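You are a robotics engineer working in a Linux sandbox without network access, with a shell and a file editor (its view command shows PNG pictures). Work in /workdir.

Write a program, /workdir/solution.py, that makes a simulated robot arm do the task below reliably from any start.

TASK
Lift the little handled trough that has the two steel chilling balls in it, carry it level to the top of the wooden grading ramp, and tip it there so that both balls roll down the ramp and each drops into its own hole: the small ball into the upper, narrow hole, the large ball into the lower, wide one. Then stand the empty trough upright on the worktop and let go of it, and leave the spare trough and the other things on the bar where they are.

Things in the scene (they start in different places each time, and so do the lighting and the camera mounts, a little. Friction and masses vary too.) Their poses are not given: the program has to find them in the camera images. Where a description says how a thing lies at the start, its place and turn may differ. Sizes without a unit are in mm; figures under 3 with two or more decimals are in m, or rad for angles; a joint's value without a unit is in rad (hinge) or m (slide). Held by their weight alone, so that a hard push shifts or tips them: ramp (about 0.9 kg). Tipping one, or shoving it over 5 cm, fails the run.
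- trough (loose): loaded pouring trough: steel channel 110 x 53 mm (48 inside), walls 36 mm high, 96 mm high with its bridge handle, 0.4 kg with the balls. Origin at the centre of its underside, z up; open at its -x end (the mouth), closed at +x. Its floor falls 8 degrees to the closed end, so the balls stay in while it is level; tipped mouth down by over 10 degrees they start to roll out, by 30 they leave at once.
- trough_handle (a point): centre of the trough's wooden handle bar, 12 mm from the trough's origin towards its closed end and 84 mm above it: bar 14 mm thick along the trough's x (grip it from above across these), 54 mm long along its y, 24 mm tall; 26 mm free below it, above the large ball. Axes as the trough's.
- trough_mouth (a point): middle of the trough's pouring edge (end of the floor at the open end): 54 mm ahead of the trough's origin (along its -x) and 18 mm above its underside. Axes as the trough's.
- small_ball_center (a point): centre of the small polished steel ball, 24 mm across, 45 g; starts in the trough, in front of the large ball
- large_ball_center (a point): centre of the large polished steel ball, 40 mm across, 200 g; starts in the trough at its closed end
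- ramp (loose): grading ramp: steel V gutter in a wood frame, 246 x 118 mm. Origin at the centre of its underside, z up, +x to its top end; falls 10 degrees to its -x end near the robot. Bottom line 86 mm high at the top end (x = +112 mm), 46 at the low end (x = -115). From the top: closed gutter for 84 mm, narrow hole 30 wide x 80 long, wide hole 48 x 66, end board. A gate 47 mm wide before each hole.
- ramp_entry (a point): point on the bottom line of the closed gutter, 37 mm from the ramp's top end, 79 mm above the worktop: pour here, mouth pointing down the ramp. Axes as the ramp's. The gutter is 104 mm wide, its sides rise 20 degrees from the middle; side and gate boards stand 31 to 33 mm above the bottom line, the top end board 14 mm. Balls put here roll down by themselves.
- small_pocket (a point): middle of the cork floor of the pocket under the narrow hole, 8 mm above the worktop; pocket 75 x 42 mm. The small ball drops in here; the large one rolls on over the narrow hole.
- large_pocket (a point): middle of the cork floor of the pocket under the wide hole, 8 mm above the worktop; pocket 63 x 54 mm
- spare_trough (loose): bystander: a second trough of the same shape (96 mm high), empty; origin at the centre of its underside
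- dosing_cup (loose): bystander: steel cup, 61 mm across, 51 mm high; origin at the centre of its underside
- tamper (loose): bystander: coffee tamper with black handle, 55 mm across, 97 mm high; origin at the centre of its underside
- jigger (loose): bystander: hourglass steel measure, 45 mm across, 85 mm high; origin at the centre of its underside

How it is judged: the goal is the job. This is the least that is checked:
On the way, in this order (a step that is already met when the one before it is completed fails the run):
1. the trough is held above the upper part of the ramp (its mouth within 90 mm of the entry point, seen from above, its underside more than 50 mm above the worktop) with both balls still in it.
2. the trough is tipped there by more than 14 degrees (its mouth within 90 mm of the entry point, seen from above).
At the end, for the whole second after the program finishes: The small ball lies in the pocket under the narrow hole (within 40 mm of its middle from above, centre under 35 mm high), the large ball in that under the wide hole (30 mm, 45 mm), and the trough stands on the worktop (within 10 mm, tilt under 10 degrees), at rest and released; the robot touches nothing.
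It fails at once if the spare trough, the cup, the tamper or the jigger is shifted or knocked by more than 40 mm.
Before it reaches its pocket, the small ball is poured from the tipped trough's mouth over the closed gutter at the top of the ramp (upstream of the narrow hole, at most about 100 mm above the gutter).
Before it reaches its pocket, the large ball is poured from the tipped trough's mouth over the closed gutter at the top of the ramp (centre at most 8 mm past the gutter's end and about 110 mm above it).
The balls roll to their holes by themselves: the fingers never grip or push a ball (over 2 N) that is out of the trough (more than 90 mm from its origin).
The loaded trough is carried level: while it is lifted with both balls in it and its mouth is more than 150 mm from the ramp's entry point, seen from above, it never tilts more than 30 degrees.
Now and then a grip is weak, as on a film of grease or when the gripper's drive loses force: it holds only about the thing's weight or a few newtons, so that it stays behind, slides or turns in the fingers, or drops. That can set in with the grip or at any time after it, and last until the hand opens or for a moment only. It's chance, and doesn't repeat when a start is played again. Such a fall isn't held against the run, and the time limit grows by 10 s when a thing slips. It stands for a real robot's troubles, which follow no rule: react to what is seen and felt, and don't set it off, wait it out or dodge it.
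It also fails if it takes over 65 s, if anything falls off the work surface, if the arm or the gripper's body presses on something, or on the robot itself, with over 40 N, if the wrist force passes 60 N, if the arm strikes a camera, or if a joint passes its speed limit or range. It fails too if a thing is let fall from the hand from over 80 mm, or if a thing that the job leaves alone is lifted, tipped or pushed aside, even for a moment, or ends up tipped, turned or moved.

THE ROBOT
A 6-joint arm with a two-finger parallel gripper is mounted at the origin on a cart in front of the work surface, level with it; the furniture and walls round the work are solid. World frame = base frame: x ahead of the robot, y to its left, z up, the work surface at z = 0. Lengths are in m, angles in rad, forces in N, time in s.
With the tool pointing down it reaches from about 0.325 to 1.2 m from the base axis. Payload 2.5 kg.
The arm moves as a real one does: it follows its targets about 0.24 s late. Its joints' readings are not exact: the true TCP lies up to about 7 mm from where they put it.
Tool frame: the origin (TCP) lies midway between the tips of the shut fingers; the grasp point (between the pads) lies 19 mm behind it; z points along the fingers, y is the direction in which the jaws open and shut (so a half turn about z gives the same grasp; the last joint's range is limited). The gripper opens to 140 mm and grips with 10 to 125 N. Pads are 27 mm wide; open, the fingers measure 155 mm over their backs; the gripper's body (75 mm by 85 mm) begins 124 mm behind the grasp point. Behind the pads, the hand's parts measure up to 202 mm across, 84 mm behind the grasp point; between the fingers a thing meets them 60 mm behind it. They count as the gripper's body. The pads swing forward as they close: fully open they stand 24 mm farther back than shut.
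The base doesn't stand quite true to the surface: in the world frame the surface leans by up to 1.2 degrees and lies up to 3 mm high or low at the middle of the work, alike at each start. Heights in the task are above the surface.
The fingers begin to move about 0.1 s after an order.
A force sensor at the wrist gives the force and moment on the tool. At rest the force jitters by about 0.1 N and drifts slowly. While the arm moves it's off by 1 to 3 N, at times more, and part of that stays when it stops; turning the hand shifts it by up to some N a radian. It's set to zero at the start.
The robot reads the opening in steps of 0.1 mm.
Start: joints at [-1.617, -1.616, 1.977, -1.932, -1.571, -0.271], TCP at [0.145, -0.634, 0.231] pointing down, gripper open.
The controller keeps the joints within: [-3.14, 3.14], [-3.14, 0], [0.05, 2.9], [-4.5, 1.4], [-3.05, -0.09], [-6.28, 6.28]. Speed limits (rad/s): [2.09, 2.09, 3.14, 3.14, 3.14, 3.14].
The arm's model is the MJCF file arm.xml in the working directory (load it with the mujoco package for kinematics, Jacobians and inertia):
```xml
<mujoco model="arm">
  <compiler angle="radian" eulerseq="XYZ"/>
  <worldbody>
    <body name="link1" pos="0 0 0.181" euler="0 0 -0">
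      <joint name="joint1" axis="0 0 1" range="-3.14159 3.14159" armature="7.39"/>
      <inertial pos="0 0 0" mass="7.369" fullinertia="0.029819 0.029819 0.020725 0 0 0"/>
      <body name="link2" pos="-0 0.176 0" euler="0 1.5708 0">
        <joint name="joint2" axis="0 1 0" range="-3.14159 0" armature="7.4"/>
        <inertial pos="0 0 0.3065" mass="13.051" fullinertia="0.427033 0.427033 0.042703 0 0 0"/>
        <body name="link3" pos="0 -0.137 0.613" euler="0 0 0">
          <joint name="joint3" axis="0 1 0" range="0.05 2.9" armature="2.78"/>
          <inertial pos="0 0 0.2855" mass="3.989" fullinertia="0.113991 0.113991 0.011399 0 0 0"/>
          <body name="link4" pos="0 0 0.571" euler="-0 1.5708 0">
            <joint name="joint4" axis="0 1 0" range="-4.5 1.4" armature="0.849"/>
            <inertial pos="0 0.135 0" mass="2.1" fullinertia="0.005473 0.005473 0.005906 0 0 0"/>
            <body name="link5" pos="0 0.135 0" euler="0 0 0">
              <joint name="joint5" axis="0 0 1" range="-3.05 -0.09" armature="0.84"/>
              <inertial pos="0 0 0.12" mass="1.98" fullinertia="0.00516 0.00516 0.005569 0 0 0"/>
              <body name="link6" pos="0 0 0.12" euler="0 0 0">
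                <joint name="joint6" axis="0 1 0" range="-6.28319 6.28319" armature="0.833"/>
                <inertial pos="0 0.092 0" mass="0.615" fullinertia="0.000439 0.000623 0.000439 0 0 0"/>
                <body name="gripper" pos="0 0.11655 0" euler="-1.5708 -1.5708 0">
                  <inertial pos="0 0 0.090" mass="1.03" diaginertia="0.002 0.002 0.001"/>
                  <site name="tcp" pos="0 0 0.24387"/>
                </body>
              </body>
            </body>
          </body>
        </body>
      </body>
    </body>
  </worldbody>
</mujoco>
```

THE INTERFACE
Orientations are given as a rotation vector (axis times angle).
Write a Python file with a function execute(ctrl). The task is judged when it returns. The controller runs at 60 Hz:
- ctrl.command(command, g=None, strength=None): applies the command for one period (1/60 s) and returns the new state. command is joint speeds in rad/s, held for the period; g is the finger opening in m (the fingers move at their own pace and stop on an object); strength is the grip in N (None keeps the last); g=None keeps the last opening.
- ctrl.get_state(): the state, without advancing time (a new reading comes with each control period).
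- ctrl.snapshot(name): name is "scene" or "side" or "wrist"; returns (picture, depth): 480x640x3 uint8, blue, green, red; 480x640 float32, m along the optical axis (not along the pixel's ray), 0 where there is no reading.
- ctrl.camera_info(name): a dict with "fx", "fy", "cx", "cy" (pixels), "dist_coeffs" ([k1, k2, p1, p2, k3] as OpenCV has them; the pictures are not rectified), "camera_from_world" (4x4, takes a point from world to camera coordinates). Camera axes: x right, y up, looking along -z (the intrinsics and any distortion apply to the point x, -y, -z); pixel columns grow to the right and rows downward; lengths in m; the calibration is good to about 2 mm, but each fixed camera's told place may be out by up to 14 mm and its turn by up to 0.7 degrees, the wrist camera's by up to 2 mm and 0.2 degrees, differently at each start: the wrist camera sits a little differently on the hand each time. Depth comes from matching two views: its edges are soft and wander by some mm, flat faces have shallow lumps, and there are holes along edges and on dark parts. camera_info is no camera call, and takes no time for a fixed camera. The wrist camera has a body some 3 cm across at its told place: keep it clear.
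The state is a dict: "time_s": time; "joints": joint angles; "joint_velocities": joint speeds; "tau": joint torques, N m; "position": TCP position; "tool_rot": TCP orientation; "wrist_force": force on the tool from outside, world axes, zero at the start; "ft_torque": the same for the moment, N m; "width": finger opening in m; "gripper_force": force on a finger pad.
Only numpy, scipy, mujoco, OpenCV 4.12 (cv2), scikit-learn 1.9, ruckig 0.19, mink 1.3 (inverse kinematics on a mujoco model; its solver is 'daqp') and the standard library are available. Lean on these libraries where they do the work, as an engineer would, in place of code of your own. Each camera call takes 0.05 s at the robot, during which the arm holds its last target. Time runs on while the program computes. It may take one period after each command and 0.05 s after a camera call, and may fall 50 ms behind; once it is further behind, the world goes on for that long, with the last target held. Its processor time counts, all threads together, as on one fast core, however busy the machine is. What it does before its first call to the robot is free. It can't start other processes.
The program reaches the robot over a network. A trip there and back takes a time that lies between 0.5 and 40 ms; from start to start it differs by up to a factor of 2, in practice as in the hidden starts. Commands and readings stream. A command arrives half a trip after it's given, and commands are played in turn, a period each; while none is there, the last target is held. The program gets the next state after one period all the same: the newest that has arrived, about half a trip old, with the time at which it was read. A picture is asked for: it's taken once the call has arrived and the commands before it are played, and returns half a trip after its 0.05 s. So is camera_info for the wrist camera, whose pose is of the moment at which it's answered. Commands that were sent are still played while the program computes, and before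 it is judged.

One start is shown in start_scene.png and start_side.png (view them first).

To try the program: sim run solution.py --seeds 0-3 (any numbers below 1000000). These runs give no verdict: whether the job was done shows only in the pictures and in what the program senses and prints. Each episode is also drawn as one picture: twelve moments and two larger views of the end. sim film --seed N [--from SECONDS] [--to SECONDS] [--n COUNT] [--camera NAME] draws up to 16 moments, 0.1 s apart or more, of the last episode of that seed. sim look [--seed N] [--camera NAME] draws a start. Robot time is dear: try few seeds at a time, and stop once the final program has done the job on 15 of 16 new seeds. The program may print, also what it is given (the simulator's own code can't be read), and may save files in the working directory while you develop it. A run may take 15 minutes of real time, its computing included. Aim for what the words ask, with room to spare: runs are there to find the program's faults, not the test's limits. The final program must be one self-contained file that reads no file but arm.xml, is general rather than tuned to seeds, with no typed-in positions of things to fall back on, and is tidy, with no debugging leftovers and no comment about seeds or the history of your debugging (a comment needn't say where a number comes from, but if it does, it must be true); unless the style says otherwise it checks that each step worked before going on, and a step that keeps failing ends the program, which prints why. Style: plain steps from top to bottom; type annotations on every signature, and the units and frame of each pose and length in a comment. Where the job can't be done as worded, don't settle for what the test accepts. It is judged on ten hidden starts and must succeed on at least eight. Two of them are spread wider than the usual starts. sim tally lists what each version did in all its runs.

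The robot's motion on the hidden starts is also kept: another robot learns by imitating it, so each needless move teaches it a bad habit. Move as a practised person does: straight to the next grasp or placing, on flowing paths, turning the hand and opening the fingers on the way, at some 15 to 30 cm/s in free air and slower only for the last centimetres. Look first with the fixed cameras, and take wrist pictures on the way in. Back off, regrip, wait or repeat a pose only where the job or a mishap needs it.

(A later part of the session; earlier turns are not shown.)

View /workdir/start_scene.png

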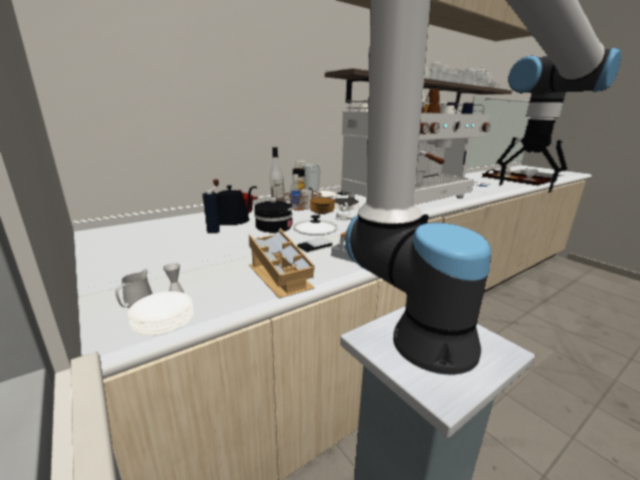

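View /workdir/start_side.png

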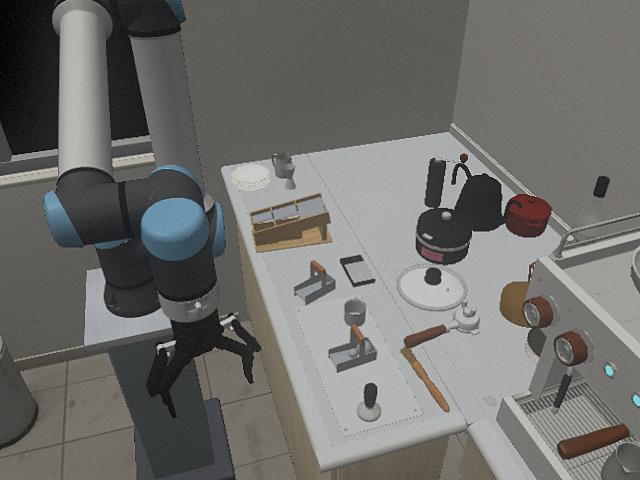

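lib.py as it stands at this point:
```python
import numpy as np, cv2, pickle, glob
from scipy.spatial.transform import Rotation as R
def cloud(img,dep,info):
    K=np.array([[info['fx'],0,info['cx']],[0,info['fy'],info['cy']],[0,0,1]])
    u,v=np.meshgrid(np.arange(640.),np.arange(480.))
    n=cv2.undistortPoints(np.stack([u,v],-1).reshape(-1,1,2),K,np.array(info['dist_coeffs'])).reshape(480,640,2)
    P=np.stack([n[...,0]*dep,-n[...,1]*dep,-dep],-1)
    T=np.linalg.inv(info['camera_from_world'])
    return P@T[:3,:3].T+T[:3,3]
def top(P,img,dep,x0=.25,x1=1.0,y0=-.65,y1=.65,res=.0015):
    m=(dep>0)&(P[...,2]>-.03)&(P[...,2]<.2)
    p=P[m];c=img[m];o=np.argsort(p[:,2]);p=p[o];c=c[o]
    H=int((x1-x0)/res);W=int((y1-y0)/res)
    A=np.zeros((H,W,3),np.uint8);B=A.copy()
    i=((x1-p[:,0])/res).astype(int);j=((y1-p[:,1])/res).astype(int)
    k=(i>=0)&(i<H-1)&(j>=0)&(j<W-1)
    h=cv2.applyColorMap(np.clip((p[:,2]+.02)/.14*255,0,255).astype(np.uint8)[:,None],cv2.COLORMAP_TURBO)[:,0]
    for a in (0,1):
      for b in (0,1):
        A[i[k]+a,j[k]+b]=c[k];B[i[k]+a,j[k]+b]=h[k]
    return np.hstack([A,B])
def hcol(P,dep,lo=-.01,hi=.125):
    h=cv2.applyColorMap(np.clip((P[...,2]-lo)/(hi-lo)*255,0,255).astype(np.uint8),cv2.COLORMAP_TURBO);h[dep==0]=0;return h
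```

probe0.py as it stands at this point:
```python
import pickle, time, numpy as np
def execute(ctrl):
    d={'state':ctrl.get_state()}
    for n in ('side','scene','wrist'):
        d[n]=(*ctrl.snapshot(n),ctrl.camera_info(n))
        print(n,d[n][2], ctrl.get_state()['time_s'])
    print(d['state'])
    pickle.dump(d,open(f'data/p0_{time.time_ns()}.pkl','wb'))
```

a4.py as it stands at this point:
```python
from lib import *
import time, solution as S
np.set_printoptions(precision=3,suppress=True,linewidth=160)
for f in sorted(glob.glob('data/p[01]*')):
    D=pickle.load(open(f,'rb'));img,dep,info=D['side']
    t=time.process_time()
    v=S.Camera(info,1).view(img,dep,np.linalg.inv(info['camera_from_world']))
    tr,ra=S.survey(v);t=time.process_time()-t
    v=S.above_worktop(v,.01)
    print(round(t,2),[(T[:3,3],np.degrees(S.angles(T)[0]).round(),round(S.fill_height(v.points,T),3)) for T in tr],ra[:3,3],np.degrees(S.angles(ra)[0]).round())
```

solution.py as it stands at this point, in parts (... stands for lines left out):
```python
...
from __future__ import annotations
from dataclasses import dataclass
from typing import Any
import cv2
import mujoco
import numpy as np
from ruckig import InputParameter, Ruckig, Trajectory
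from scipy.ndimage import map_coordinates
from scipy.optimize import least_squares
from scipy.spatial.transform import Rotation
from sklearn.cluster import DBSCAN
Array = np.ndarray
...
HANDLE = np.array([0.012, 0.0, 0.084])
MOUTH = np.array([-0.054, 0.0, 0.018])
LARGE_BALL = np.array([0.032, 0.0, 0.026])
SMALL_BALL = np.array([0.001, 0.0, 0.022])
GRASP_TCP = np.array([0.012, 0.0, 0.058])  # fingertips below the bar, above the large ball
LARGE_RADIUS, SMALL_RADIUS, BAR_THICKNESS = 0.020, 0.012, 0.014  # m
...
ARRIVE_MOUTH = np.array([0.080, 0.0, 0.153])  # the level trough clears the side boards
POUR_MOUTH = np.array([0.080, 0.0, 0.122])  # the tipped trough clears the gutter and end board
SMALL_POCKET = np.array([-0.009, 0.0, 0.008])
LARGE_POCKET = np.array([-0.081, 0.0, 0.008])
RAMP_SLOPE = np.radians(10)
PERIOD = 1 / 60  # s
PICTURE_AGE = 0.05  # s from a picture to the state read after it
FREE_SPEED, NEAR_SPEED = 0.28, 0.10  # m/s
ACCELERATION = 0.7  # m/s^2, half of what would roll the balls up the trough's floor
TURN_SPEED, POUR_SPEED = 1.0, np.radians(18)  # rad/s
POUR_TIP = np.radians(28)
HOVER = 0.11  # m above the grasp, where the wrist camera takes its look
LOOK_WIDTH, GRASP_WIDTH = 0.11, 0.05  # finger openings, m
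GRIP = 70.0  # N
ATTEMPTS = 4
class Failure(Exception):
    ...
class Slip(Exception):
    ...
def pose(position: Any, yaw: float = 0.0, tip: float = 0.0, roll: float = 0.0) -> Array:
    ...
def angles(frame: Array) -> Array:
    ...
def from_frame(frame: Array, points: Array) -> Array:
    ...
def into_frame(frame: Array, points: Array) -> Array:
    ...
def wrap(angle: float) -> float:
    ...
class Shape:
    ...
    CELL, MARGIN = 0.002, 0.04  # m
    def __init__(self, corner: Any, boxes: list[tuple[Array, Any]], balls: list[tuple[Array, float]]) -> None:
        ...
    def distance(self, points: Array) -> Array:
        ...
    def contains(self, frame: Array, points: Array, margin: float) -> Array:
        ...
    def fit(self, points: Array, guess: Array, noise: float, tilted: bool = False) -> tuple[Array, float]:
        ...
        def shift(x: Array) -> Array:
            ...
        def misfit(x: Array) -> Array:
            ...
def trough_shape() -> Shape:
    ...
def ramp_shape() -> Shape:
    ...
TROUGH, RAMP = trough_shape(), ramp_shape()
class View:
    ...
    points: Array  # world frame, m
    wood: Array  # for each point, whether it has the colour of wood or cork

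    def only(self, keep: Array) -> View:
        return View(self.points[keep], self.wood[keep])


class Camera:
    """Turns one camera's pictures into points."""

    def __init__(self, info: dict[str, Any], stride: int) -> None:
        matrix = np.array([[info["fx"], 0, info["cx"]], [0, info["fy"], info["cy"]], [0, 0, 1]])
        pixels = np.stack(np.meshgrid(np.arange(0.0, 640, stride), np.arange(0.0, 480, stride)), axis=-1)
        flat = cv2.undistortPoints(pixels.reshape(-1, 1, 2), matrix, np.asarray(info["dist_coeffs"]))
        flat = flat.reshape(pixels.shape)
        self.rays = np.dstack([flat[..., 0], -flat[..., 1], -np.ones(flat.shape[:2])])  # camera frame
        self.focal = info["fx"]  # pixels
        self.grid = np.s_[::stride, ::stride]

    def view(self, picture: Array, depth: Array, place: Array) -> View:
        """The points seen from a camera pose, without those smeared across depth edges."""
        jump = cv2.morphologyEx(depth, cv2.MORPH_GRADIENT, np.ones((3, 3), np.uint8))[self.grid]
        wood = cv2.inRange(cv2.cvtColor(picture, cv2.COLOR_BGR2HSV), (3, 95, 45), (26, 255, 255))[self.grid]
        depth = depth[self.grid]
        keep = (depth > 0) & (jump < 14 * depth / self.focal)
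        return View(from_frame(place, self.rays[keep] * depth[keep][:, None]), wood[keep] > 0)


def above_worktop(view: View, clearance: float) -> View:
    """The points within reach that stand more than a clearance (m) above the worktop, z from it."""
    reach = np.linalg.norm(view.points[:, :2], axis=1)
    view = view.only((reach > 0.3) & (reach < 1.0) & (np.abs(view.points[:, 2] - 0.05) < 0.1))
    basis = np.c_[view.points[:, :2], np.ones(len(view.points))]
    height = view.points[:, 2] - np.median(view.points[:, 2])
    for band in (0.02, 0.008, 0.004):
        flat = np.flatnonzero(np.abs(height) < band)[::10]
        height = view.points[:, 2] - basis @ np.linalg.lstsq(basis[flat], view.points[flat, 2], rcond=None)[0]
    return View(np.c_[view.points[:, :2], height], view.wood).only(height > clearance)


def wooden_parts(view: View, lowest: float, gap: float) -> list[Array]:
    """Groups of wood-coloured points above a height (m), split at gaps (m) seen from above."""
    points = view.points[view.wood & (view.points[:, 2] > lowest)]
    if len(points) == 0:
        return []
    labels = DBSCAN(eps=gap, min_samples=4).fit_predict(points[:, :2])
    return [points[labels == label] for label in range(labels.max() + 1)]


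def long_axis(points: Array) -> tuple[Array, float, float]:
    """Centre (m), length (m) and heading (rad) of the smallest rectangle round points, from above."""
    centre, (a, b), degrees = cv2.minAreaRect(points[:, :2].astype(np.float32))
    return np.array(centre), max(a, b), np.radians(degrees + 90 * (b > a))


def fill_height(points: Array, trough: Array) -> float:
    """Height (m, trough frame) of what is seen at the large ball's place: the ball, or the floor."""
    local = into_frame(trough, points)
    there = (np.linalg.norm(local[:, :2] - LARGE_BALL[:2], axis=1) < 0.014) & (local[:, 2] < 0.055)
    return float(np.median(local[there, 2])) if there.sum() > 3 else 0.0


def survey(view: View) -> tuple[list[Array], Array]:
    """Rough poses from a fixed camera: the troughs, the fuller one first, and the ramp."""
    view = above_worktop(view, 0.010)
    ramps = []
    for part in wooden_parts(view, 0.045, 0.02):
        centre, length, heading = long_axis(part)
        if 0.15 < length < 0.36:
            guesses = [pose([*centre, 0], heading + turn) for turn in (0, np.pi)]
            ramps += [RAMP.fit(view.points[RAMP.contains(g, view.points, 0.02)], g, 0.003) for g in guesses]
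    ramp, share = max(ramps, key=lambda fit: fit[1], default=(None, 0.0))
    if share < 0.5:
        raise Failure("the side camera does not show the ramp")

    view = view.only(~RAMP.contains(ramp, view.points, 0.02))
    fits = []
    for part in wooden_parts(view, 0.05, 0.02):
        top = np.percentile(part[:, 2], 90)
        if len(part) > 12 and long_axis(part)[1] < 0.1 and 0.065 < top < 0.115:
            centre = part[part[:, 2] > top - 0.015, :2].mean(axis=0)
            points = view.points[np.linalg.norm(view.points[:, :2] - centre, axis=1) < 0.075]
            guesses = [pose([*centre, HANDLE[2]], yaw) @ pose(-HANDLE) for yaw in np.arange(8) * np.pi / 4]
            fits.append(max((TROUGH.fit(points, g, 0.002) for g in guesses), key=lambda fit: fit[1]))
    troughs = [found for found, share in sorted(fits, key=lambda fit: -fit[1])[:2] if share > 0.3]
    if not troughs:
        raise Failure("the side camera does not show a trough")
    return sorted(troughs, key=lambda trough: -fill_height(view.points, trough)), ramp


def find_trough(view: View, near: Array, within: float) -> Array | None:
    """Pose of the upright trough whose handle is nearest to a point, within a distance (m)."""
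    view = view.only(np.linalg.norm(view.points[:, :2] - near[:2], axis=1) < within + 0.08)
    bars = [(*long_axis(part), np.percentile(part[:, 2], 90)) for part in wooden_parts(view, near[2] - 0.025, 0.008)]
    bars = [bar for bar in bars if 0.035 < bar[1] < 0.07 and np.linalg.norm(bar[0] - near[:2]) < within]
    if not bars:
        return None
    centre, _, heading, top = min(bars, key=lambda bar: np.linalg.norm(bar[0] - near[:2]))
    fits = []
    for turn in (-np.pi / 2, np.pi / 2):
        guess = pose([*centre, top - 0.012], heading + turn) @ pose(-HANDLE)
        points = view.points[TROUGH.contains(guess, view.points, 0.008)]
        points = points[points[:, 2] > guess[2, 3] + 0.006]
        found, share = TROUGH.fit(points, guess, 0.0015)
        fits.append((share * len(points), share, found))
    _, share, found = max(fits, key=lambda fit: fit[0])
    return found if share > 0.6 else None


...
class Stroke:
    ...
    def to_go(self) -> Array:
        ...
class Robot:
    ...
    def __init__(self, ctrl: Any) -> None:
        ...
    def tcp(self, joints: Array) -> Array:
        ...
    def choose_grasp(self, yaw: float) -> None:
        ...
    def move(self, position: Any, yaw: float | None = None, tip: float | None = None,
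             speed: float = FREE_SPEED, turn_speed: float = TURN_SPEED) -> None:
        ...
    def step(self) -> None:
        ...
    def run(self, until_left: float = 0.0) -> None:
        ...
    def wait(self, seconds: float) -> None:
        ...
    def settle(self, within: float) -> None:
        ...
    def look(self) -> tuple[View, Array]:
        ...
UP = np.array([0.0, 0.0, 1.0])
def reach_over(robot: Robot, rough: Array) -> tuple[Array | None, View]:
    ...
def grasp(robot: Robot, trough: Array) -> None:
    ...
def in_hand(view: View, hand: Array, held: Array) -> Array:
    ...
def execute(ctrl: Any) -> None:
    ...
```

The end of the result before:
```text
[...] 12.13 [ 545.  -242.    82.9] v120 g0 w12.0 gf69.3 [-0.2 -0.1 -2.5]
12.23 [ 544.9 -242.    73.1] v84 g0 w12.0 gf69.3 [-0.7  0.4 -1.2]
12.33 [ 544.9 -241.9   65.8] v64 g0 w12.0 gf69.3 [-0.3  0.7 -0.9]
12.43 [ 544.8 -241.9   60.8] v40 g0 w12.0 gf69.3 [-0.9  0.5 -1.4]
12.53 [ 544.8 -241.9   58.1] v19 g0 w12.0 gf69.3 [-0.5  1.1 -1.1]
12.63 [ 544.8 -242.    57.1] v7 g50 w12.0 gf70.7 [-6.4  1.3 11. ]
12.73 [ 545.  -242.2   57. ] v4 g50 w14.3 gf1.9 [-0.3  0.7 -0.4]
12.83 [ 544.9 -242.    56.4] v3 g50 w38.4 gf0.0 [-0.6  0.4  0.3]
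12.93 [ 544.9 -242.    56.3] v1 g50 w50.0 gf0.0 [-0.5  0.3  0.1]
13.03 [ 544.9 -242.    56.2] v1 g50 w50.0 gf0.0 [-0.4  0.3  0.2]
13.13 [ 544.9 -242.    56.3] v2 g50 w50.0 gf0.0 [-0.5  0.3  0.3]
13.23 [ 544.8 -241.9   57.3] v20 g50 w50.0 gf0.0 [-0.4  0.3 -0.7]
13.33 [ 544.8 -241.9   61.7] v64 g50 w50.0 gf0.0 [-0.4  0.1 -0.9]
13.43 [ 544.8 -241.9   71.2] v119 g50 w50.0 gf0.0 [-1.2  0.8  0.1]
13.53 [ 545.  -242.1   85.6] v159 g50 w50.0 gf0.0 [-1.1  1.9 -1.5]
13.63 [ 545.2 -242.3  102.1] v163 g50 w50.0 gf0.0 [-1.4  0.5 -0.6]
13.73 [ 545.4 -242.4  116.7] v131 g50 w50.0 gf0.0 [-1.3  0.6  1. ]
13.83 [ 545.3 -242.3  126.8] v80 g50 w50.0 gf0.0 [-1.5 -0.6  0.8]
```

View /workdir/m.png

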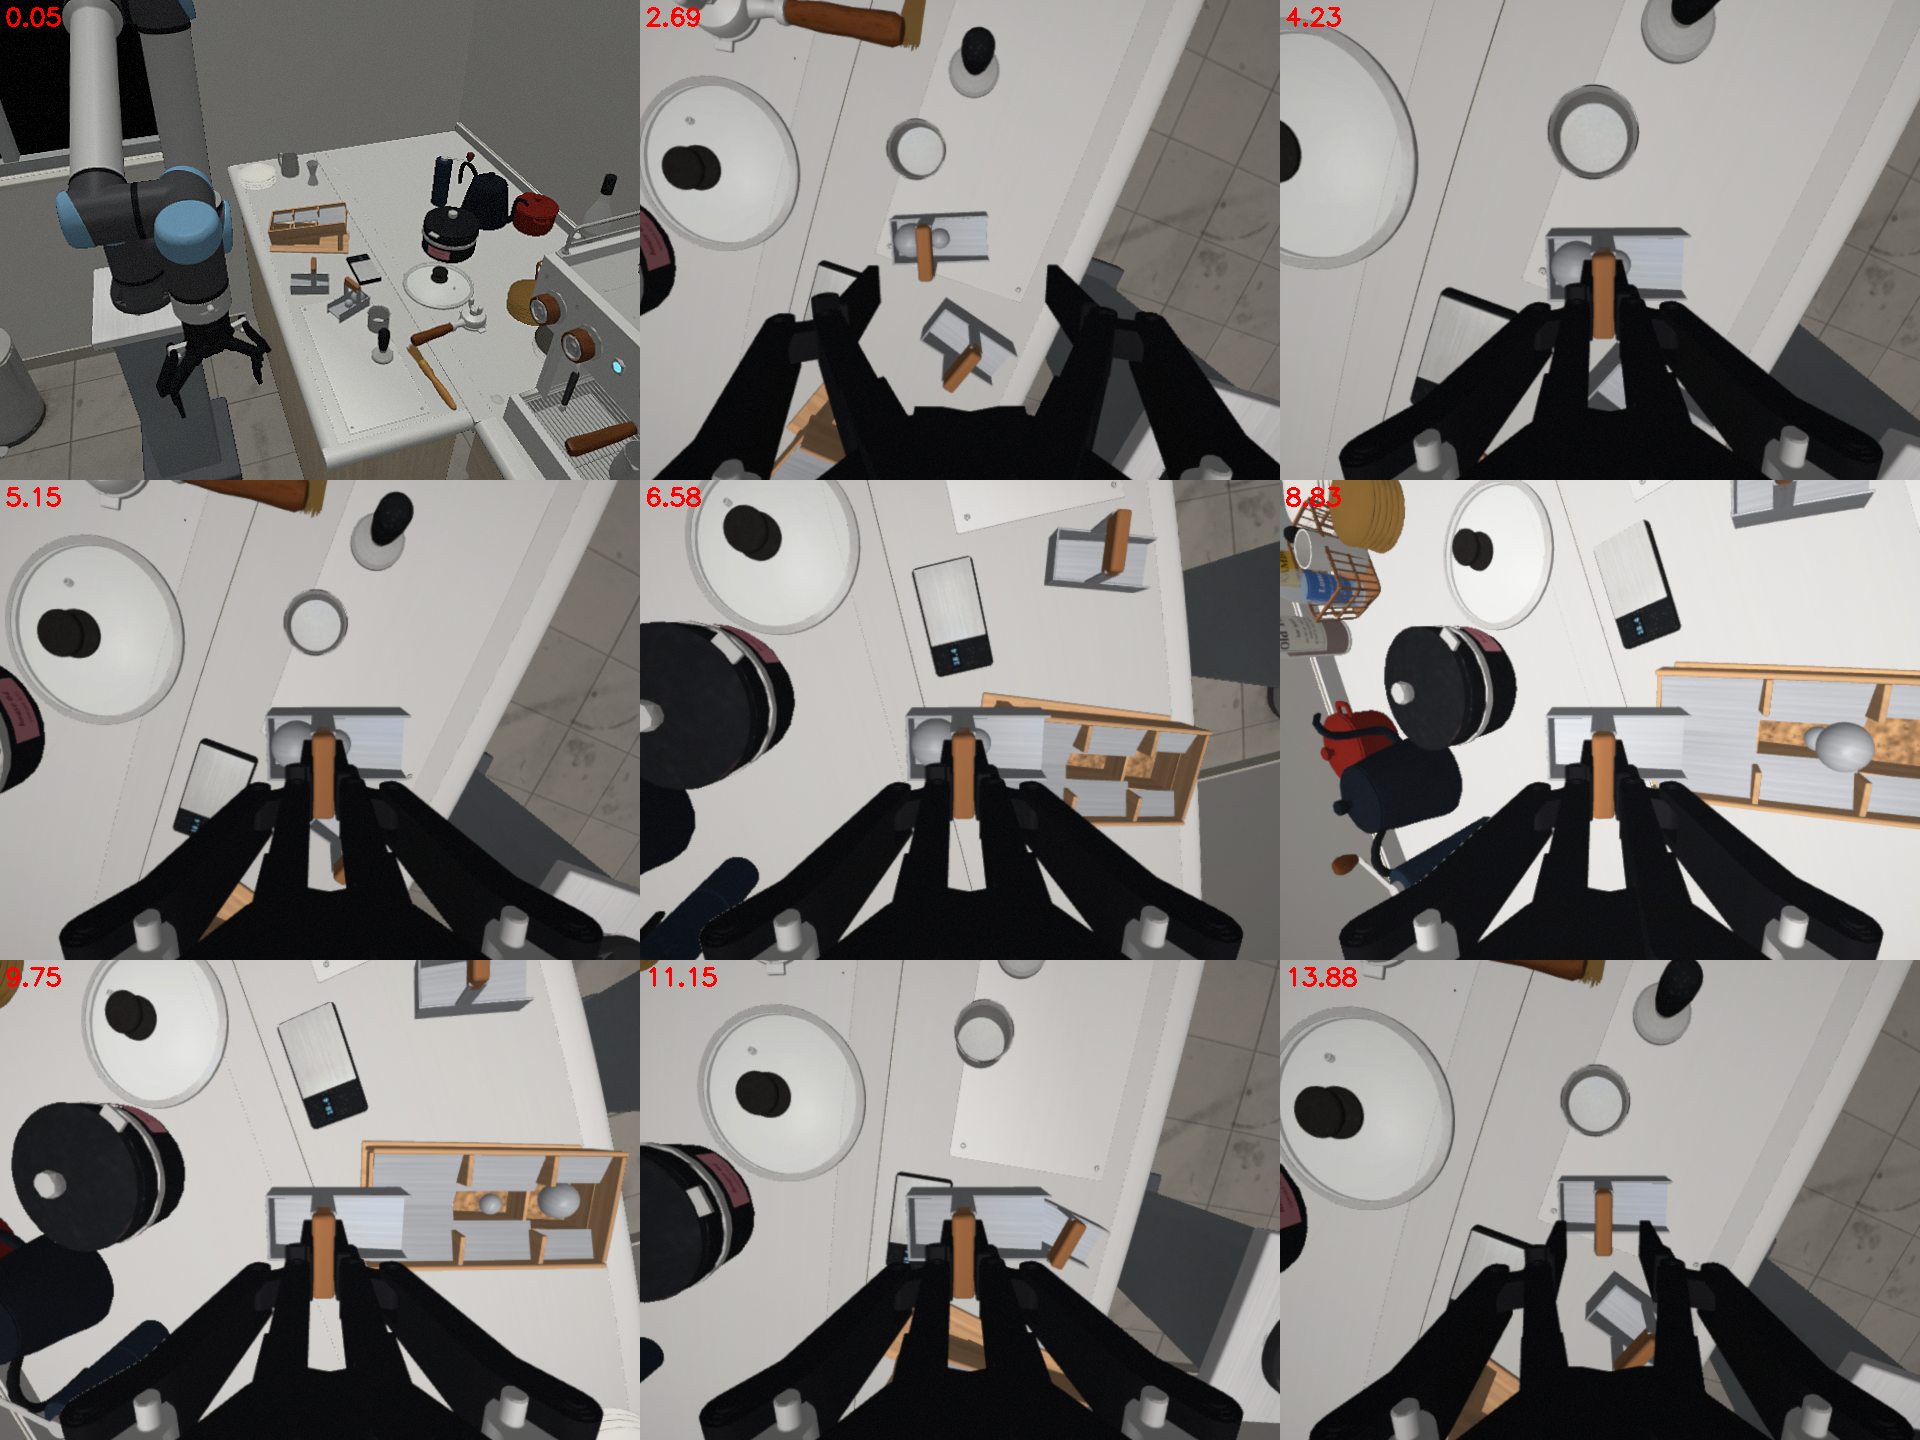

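```bash
cd /workdir; cat > a5.py <<'E'
from lib import *
import solution as S
out=[]
for f in sorted(glob.glob('data/p[01]*'))[:5]:
    D=pickle.load(open(f,'rb'));img,dep,info=D['side']
    v=S.above_worktop(S.Camera(info,1).view(img,dep,np.linalg.inv(info['camera_from_world'])),.01)
    A=np.full((360,1800,3),255,np.uint8)
    for p,w in zip(v.points,v.wood):
        c=cv2.applyColorMap(np.uint8([[min(255,p[2]/.125*255)]]),cv2.COLORMAP_TURBO)[0,0].tolist()
        u=(int((.4-p[1])*1000),int((.7-p[0])*1000))
        if 0<u[0]<900:
            cv2.circle(A,u,1,c,-1)
            if w: cv2.circle(A,(u[0]+900,u[1]),1,c,-1)
    out.append(A)
cv2.imwrite('m.png',np.vstack(out))
E
python a5.py
```

View /workdir/m.png

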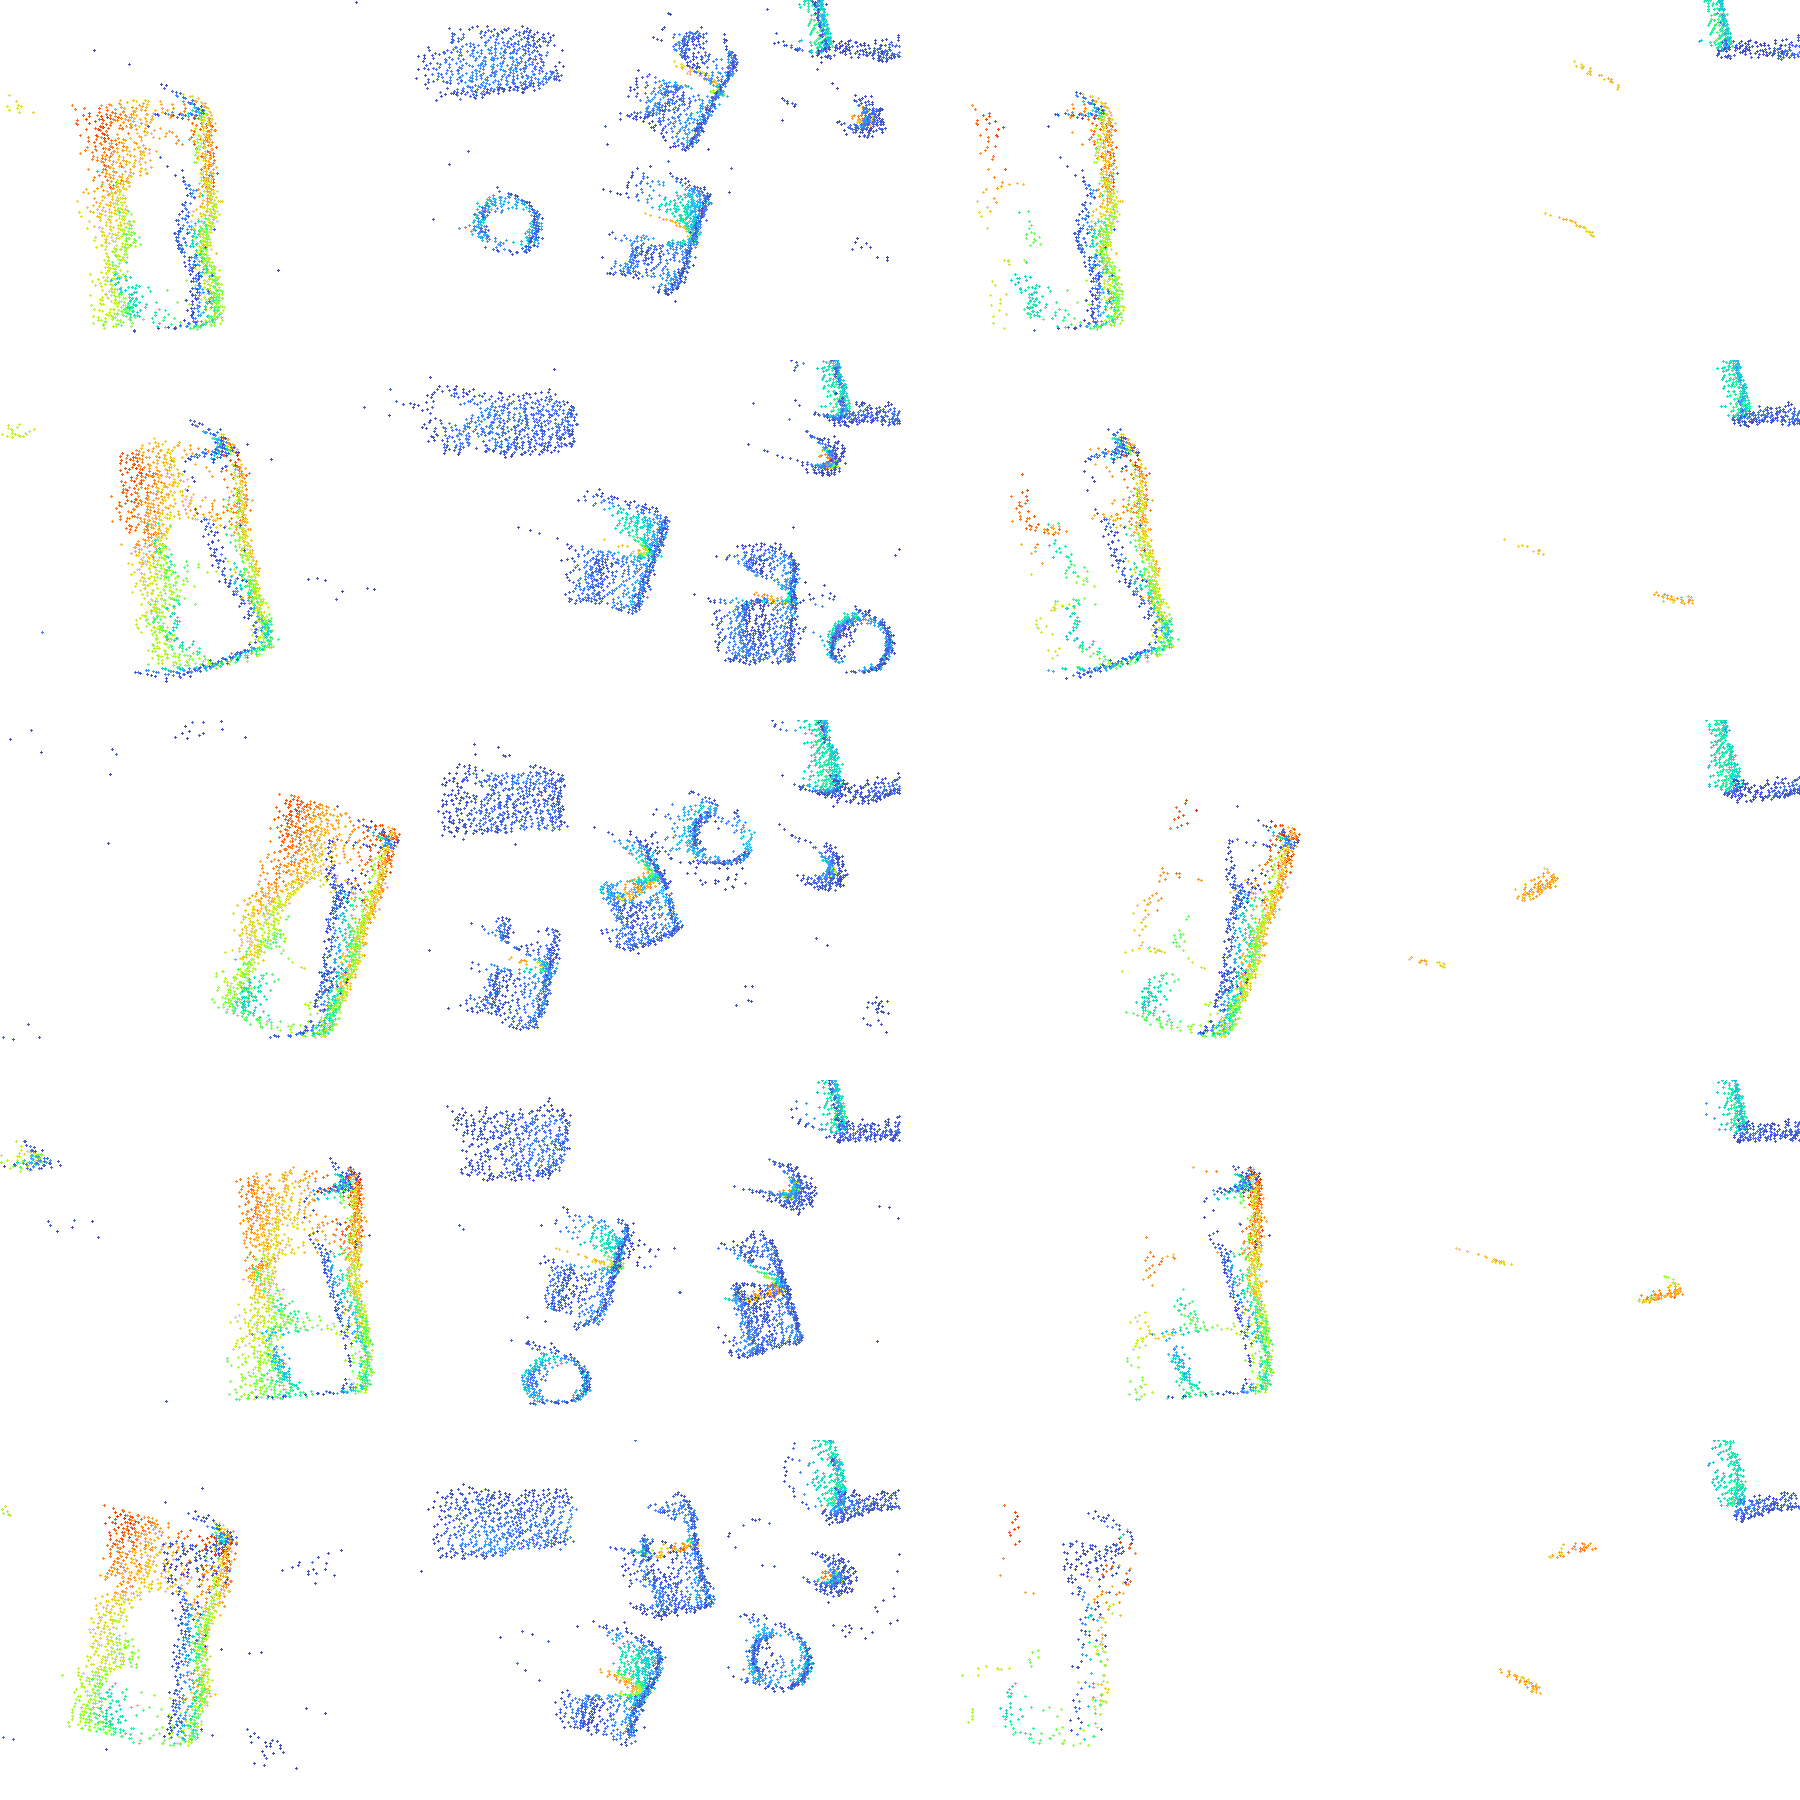

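```bash
cd /workdir; sed -i '/print/d; s/for n in (.side.,.scene.,.wrist.)/for n in ("side",)/' probe0.py; sim run probe0.py --seeds 5-18 | tail -1; python - <<'E'
s=open('solution.py').read()
a=s.index('class Camera:');b=s.index('def above_worktop(')
s=s[:a]+'''class Camera:
    """Turns one camera's pictures into points."""

    def __init__(self, info: dict[str, Any], stride: int) -> None:
        matrix = np.array([[info["fx"], 0, info["cx"]], [0, info["fy"], info["cy"]], [0, 0, 1]])
        pixels = np.stack(np.meshgrid(np.arange(0.0, 640, stride), np.arange(0.0, 480, stride)), axis=-1)
        flat = cv2.undistortPoints(pixels.reshape(-1, 1, 2), matrix, np.asarray(info["dist_coeffs"]))
        flat = flat.reshape(pixels.shape)
        self.rays = np.dstack([flat[..., 0], -flat[..., 1], -np.ones(flat.shape[:2])])  # camera frame
        self.focal = info["fx"]  # pixels
        self.grid = np.s_[::stride, ::stride]

    def view(self, picture: Array, depth: Array, place: Array) -> View:
        """The points seen from a camera pose. Depth smears across edges, so those points are left
        out, unless they are wooden: from afar the handle bar is all edge."""
        sample = picture[::8, ::8].reshape(-1, 3).astype(float)
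        white = np.median(sample[sample.sum(axis=1) >= np.percentile(sample.sum(axis=1), 75)], axis=0)
        blue, green, red = (picture[self.grid] / white).transpose(2, 0, 1)
        wood = (red > 0.18) & (blue < 0.65 * red) & (blue < green) & (green < 0.95 * red)
        jump = cv2.morphologyEx(depth, cv2.MORPH_GRADIENT, np.ones((3, 3), np.uint8))[self.grid]
        depth = depth[self.grid]
        keep = (depth > 0) & (wood | (jump < 14 * depth / self.focal))
        return View(from_frame(place, self.rays[keep] * depth[keep][:, None]), wood[keep])


'''+s[b:]
a=s.index('def wooden_parts(');b=s.index('def long_axis(')
s=s[:a]+'''def parts(view: View, keep: Array, gap: float) -> list[View]:
    """The chosen points in groups, split at gaps (m) seen from above."""
    if not keep.any():
        return []
    view = view.only(keep)
    labels = DBSCAN(eps=gap, min_samples=4).fit_predict(view.points[:, :2])
    return [view.only(labels == label) for label in range(labels.max() + 1)]


'''+s[b:]
a=s.index('def survey(');b=s.index('    troughs = [found for')
s=s[:a]+'''def survey(view: View) -> tuple[list[Array], Array]:
    """Rough poses from a fixed camera: the troughs, the fuller one first, and the ramp."""
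    view = above_worktop(view, 0.010)
    fits = []
    for part in parts(view, view.points[:, 2] > 0.055, 0.012):
        _, length, heading = long_axis(part.points)
        if length > 0.18 and part.wood.mean() > 0.15:
            centre = part.points[:, :2].mean(axis=0)
            guesses = [pose([*centre, 0], heading + turn + off) for turn in (0, np.pi) for off in (-0.3, 0, 0.3)]
            fits += [RAMP.fit(part.points, guess, 0.003) for guess in guesses]
    ramp, share = max(fits, key=lambda fit: fit[1], default=(None, 0.0))
    if share < 0.5:
        raise Failure("the side camera does not show the ramp")

    view = view.only(~RAMP.contains(ramp, view.points, 0.02))
    fits = []
    for part in parts(view, view.wood & (view.points[:, 2] > 0.055), 0.015):
        bar, top = part.points, np.percentile(part.points[:, 2], 90)
        if len(bar) > 10 and long_axis(bar)[1] < 0.11 and 0.065 < top < 0.115:
            centre = bar[bar[:, 2] > top - 0.015, :2].mean(axis=0)
            points = view.points[np.linalg.norm(view.points[:, :2] - centre, axis=1) < 0.075]
            guesses = [pose([*centre, HANDLE[2]], yaw) @ pose(-HANDLE) for yaw in np.arange(8) * np.pi / 4]
            fits.append(max((TROUGH.fit(points, guess, 0.002) for guess in guesses), key=lambda fit: fit[1]))
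'''+s[b:]
s=s.replace('''    bars = [(*long_axis(part), np.percentile(part[:, 2], 90)) for part in wooden_parts(view, near[2] - 0.025, 0.008)]
''','''    bars = [(*long_axis(part.points), np.percentile(part.points[:, 2], 90))
            for part in parts(view, view.wood & (view.points[:, 2] > near[2] - 0.025), 0.008)]
''')
open('solution.py','w').write(s)
E
cat > a4.py <<'E'
from lib import *
import time, solution as S, itertools,sys
np.set_printoptions(precision=3,suppress=True,linewidth=160)
out=[]
def sides():
    for f in sorted(glob.glob('data/p[01]*')): yield pickle.load(open(f,'rb'))['side']
def box(img,T,sh,info,col):
    C=np.array(list(itertools.product(*zip(sh.low,sh.high)))); C[:,2]=np.where(C[:,2]>0,.036 if sh is S.TROUGH else np.where(C[:,0]>0,.119,.078),0)
    p=S.from_frame(info['camera_from_world'],S.from_frame(T,C)+[0,0,1]*dz(T))*[1,-1,-1]
    K=np.array([[info['fx'],0,info['cx']],[0,info['fy'],info['cy']],[0,0,1]])
    u=((cv2.projectPoints(p,np.zeros(3),np.zeros(3),K,info['dist_coeffs'])[0][:,0]-[220,150]+.5)*1.8).astype(int)
    for a,b in((1,5),(5,7),(7,3)): cv2.line(img,u[a],u[b],col,1)
for img,dep,info in sides():
    t=time.process_time()
    v0=S.Camera(info,1).view(img,dep,np.linalg.inv(info['camera_from_world']))
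    tr,ra=S.survey(v0);t=time.process_time()-t
    v=S.above_worktop(v0,.01)
    def dz(T):
        p=v0.points;m=(np.linalg.norm(p[:,:2]-T[:2,3],axis=1)<.2)&(abs(p[:,2])<.04);return np.array(np.median(p[m,2])-T[2,3])
    print(round(t,2),[(T[:3,3],round(np.degrees(S.angles(T)[0])),round(S.fill_height(v.points,T),3)) for T in tr],ra[:3,3],np.degrees(S.angles(ra)[0]).round())
    I=cv2.resize(img[150:420,220:420],None,fx=1.8,fy=1.8)
    box(I,ra,S.RAMP,info,(255,0,0))
    for T,c in zip(tr,((0,255,0),(0,0,255))): box(I,T,S.TROUGH,info,c)
    out.append(I)
while len(out)%5: out.append(out[0]*0)
cv2.imwrite('m.png',np.vstack([np.hstack(out[i:i+5]) for i in range(0,len(out),5)]))
E
OMP_NUM_THREADS=1 python a4.py
```

View /workdir/m.png

```text
14 run
0.25 [(array([ 0.463, -0.266,  0.003]), -19, 0.037), (array([ 0.609, -0.29 ,  0.008]), -28, 0.008)] [ 0.488  0.246 -0.   ] 1.0
0.26 [(array([ 0.495, -0.222,  0.004]), -21, 0.039), (array([ 0.455, -0.366,  0.003]), -3, 0.013)] [0.513 0.207 0.001] 10.0
0.26 [(array([ 0.524, -0.238,  0.004]), 20, 0.039), (array([ 0.451, -0.122,  0.003]), -13, 0.01)] [0.505 0.092 0.001] -20.0
0.28 [(array([ 0.419, -0.397, -0.003]), -50, 0.041), (array([ 0.417, -0.122,  0.006]), -19, 0.01)] [0.498 0.157 0.001] -11.0
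0.26 [(array([ 0.458, -0.488, -0.   ]), -14, 0.039), (array([ 0.57 , -0.276,  0.001]), 4, 0.015)] [ 0.559  0.095 -0.001] -14.0
0.25 [(array([ 0.43 , -0.22 ,  0.004]), 0, 0.015), (array([ 0.504, -0.319, -0.002]), 21, 0.0)] [0.492 0.321 0.001] 1.0
0.26 [(array([ 0.477, -0.299, -0.   ]), -7, 0.038), (array([ 0.499, -0.206,  0.005]), -4, 0.01)] [0.547 0.185 0.002] 3.0
0.27 [(array([ 0.485, -0.033,  0.004]), 14, 0.037), (array([ 0.415, -0.35 ,  0.006]), -12, 0.012)] [0.526 0.17  0.001] 14.0
Traceback (most recent call last):
  File "/workdir/a4.py", line 16, in <module>
    tr,ra=S.survey(v0);t=time.process_time()-t
          ~~~~~~~~^^^^
  File "/workdir/solution.py", line 255, in survey
    raise Failure("the side camera does not show the ramp")
solution.Failure: the side camera does not show the ramp
```

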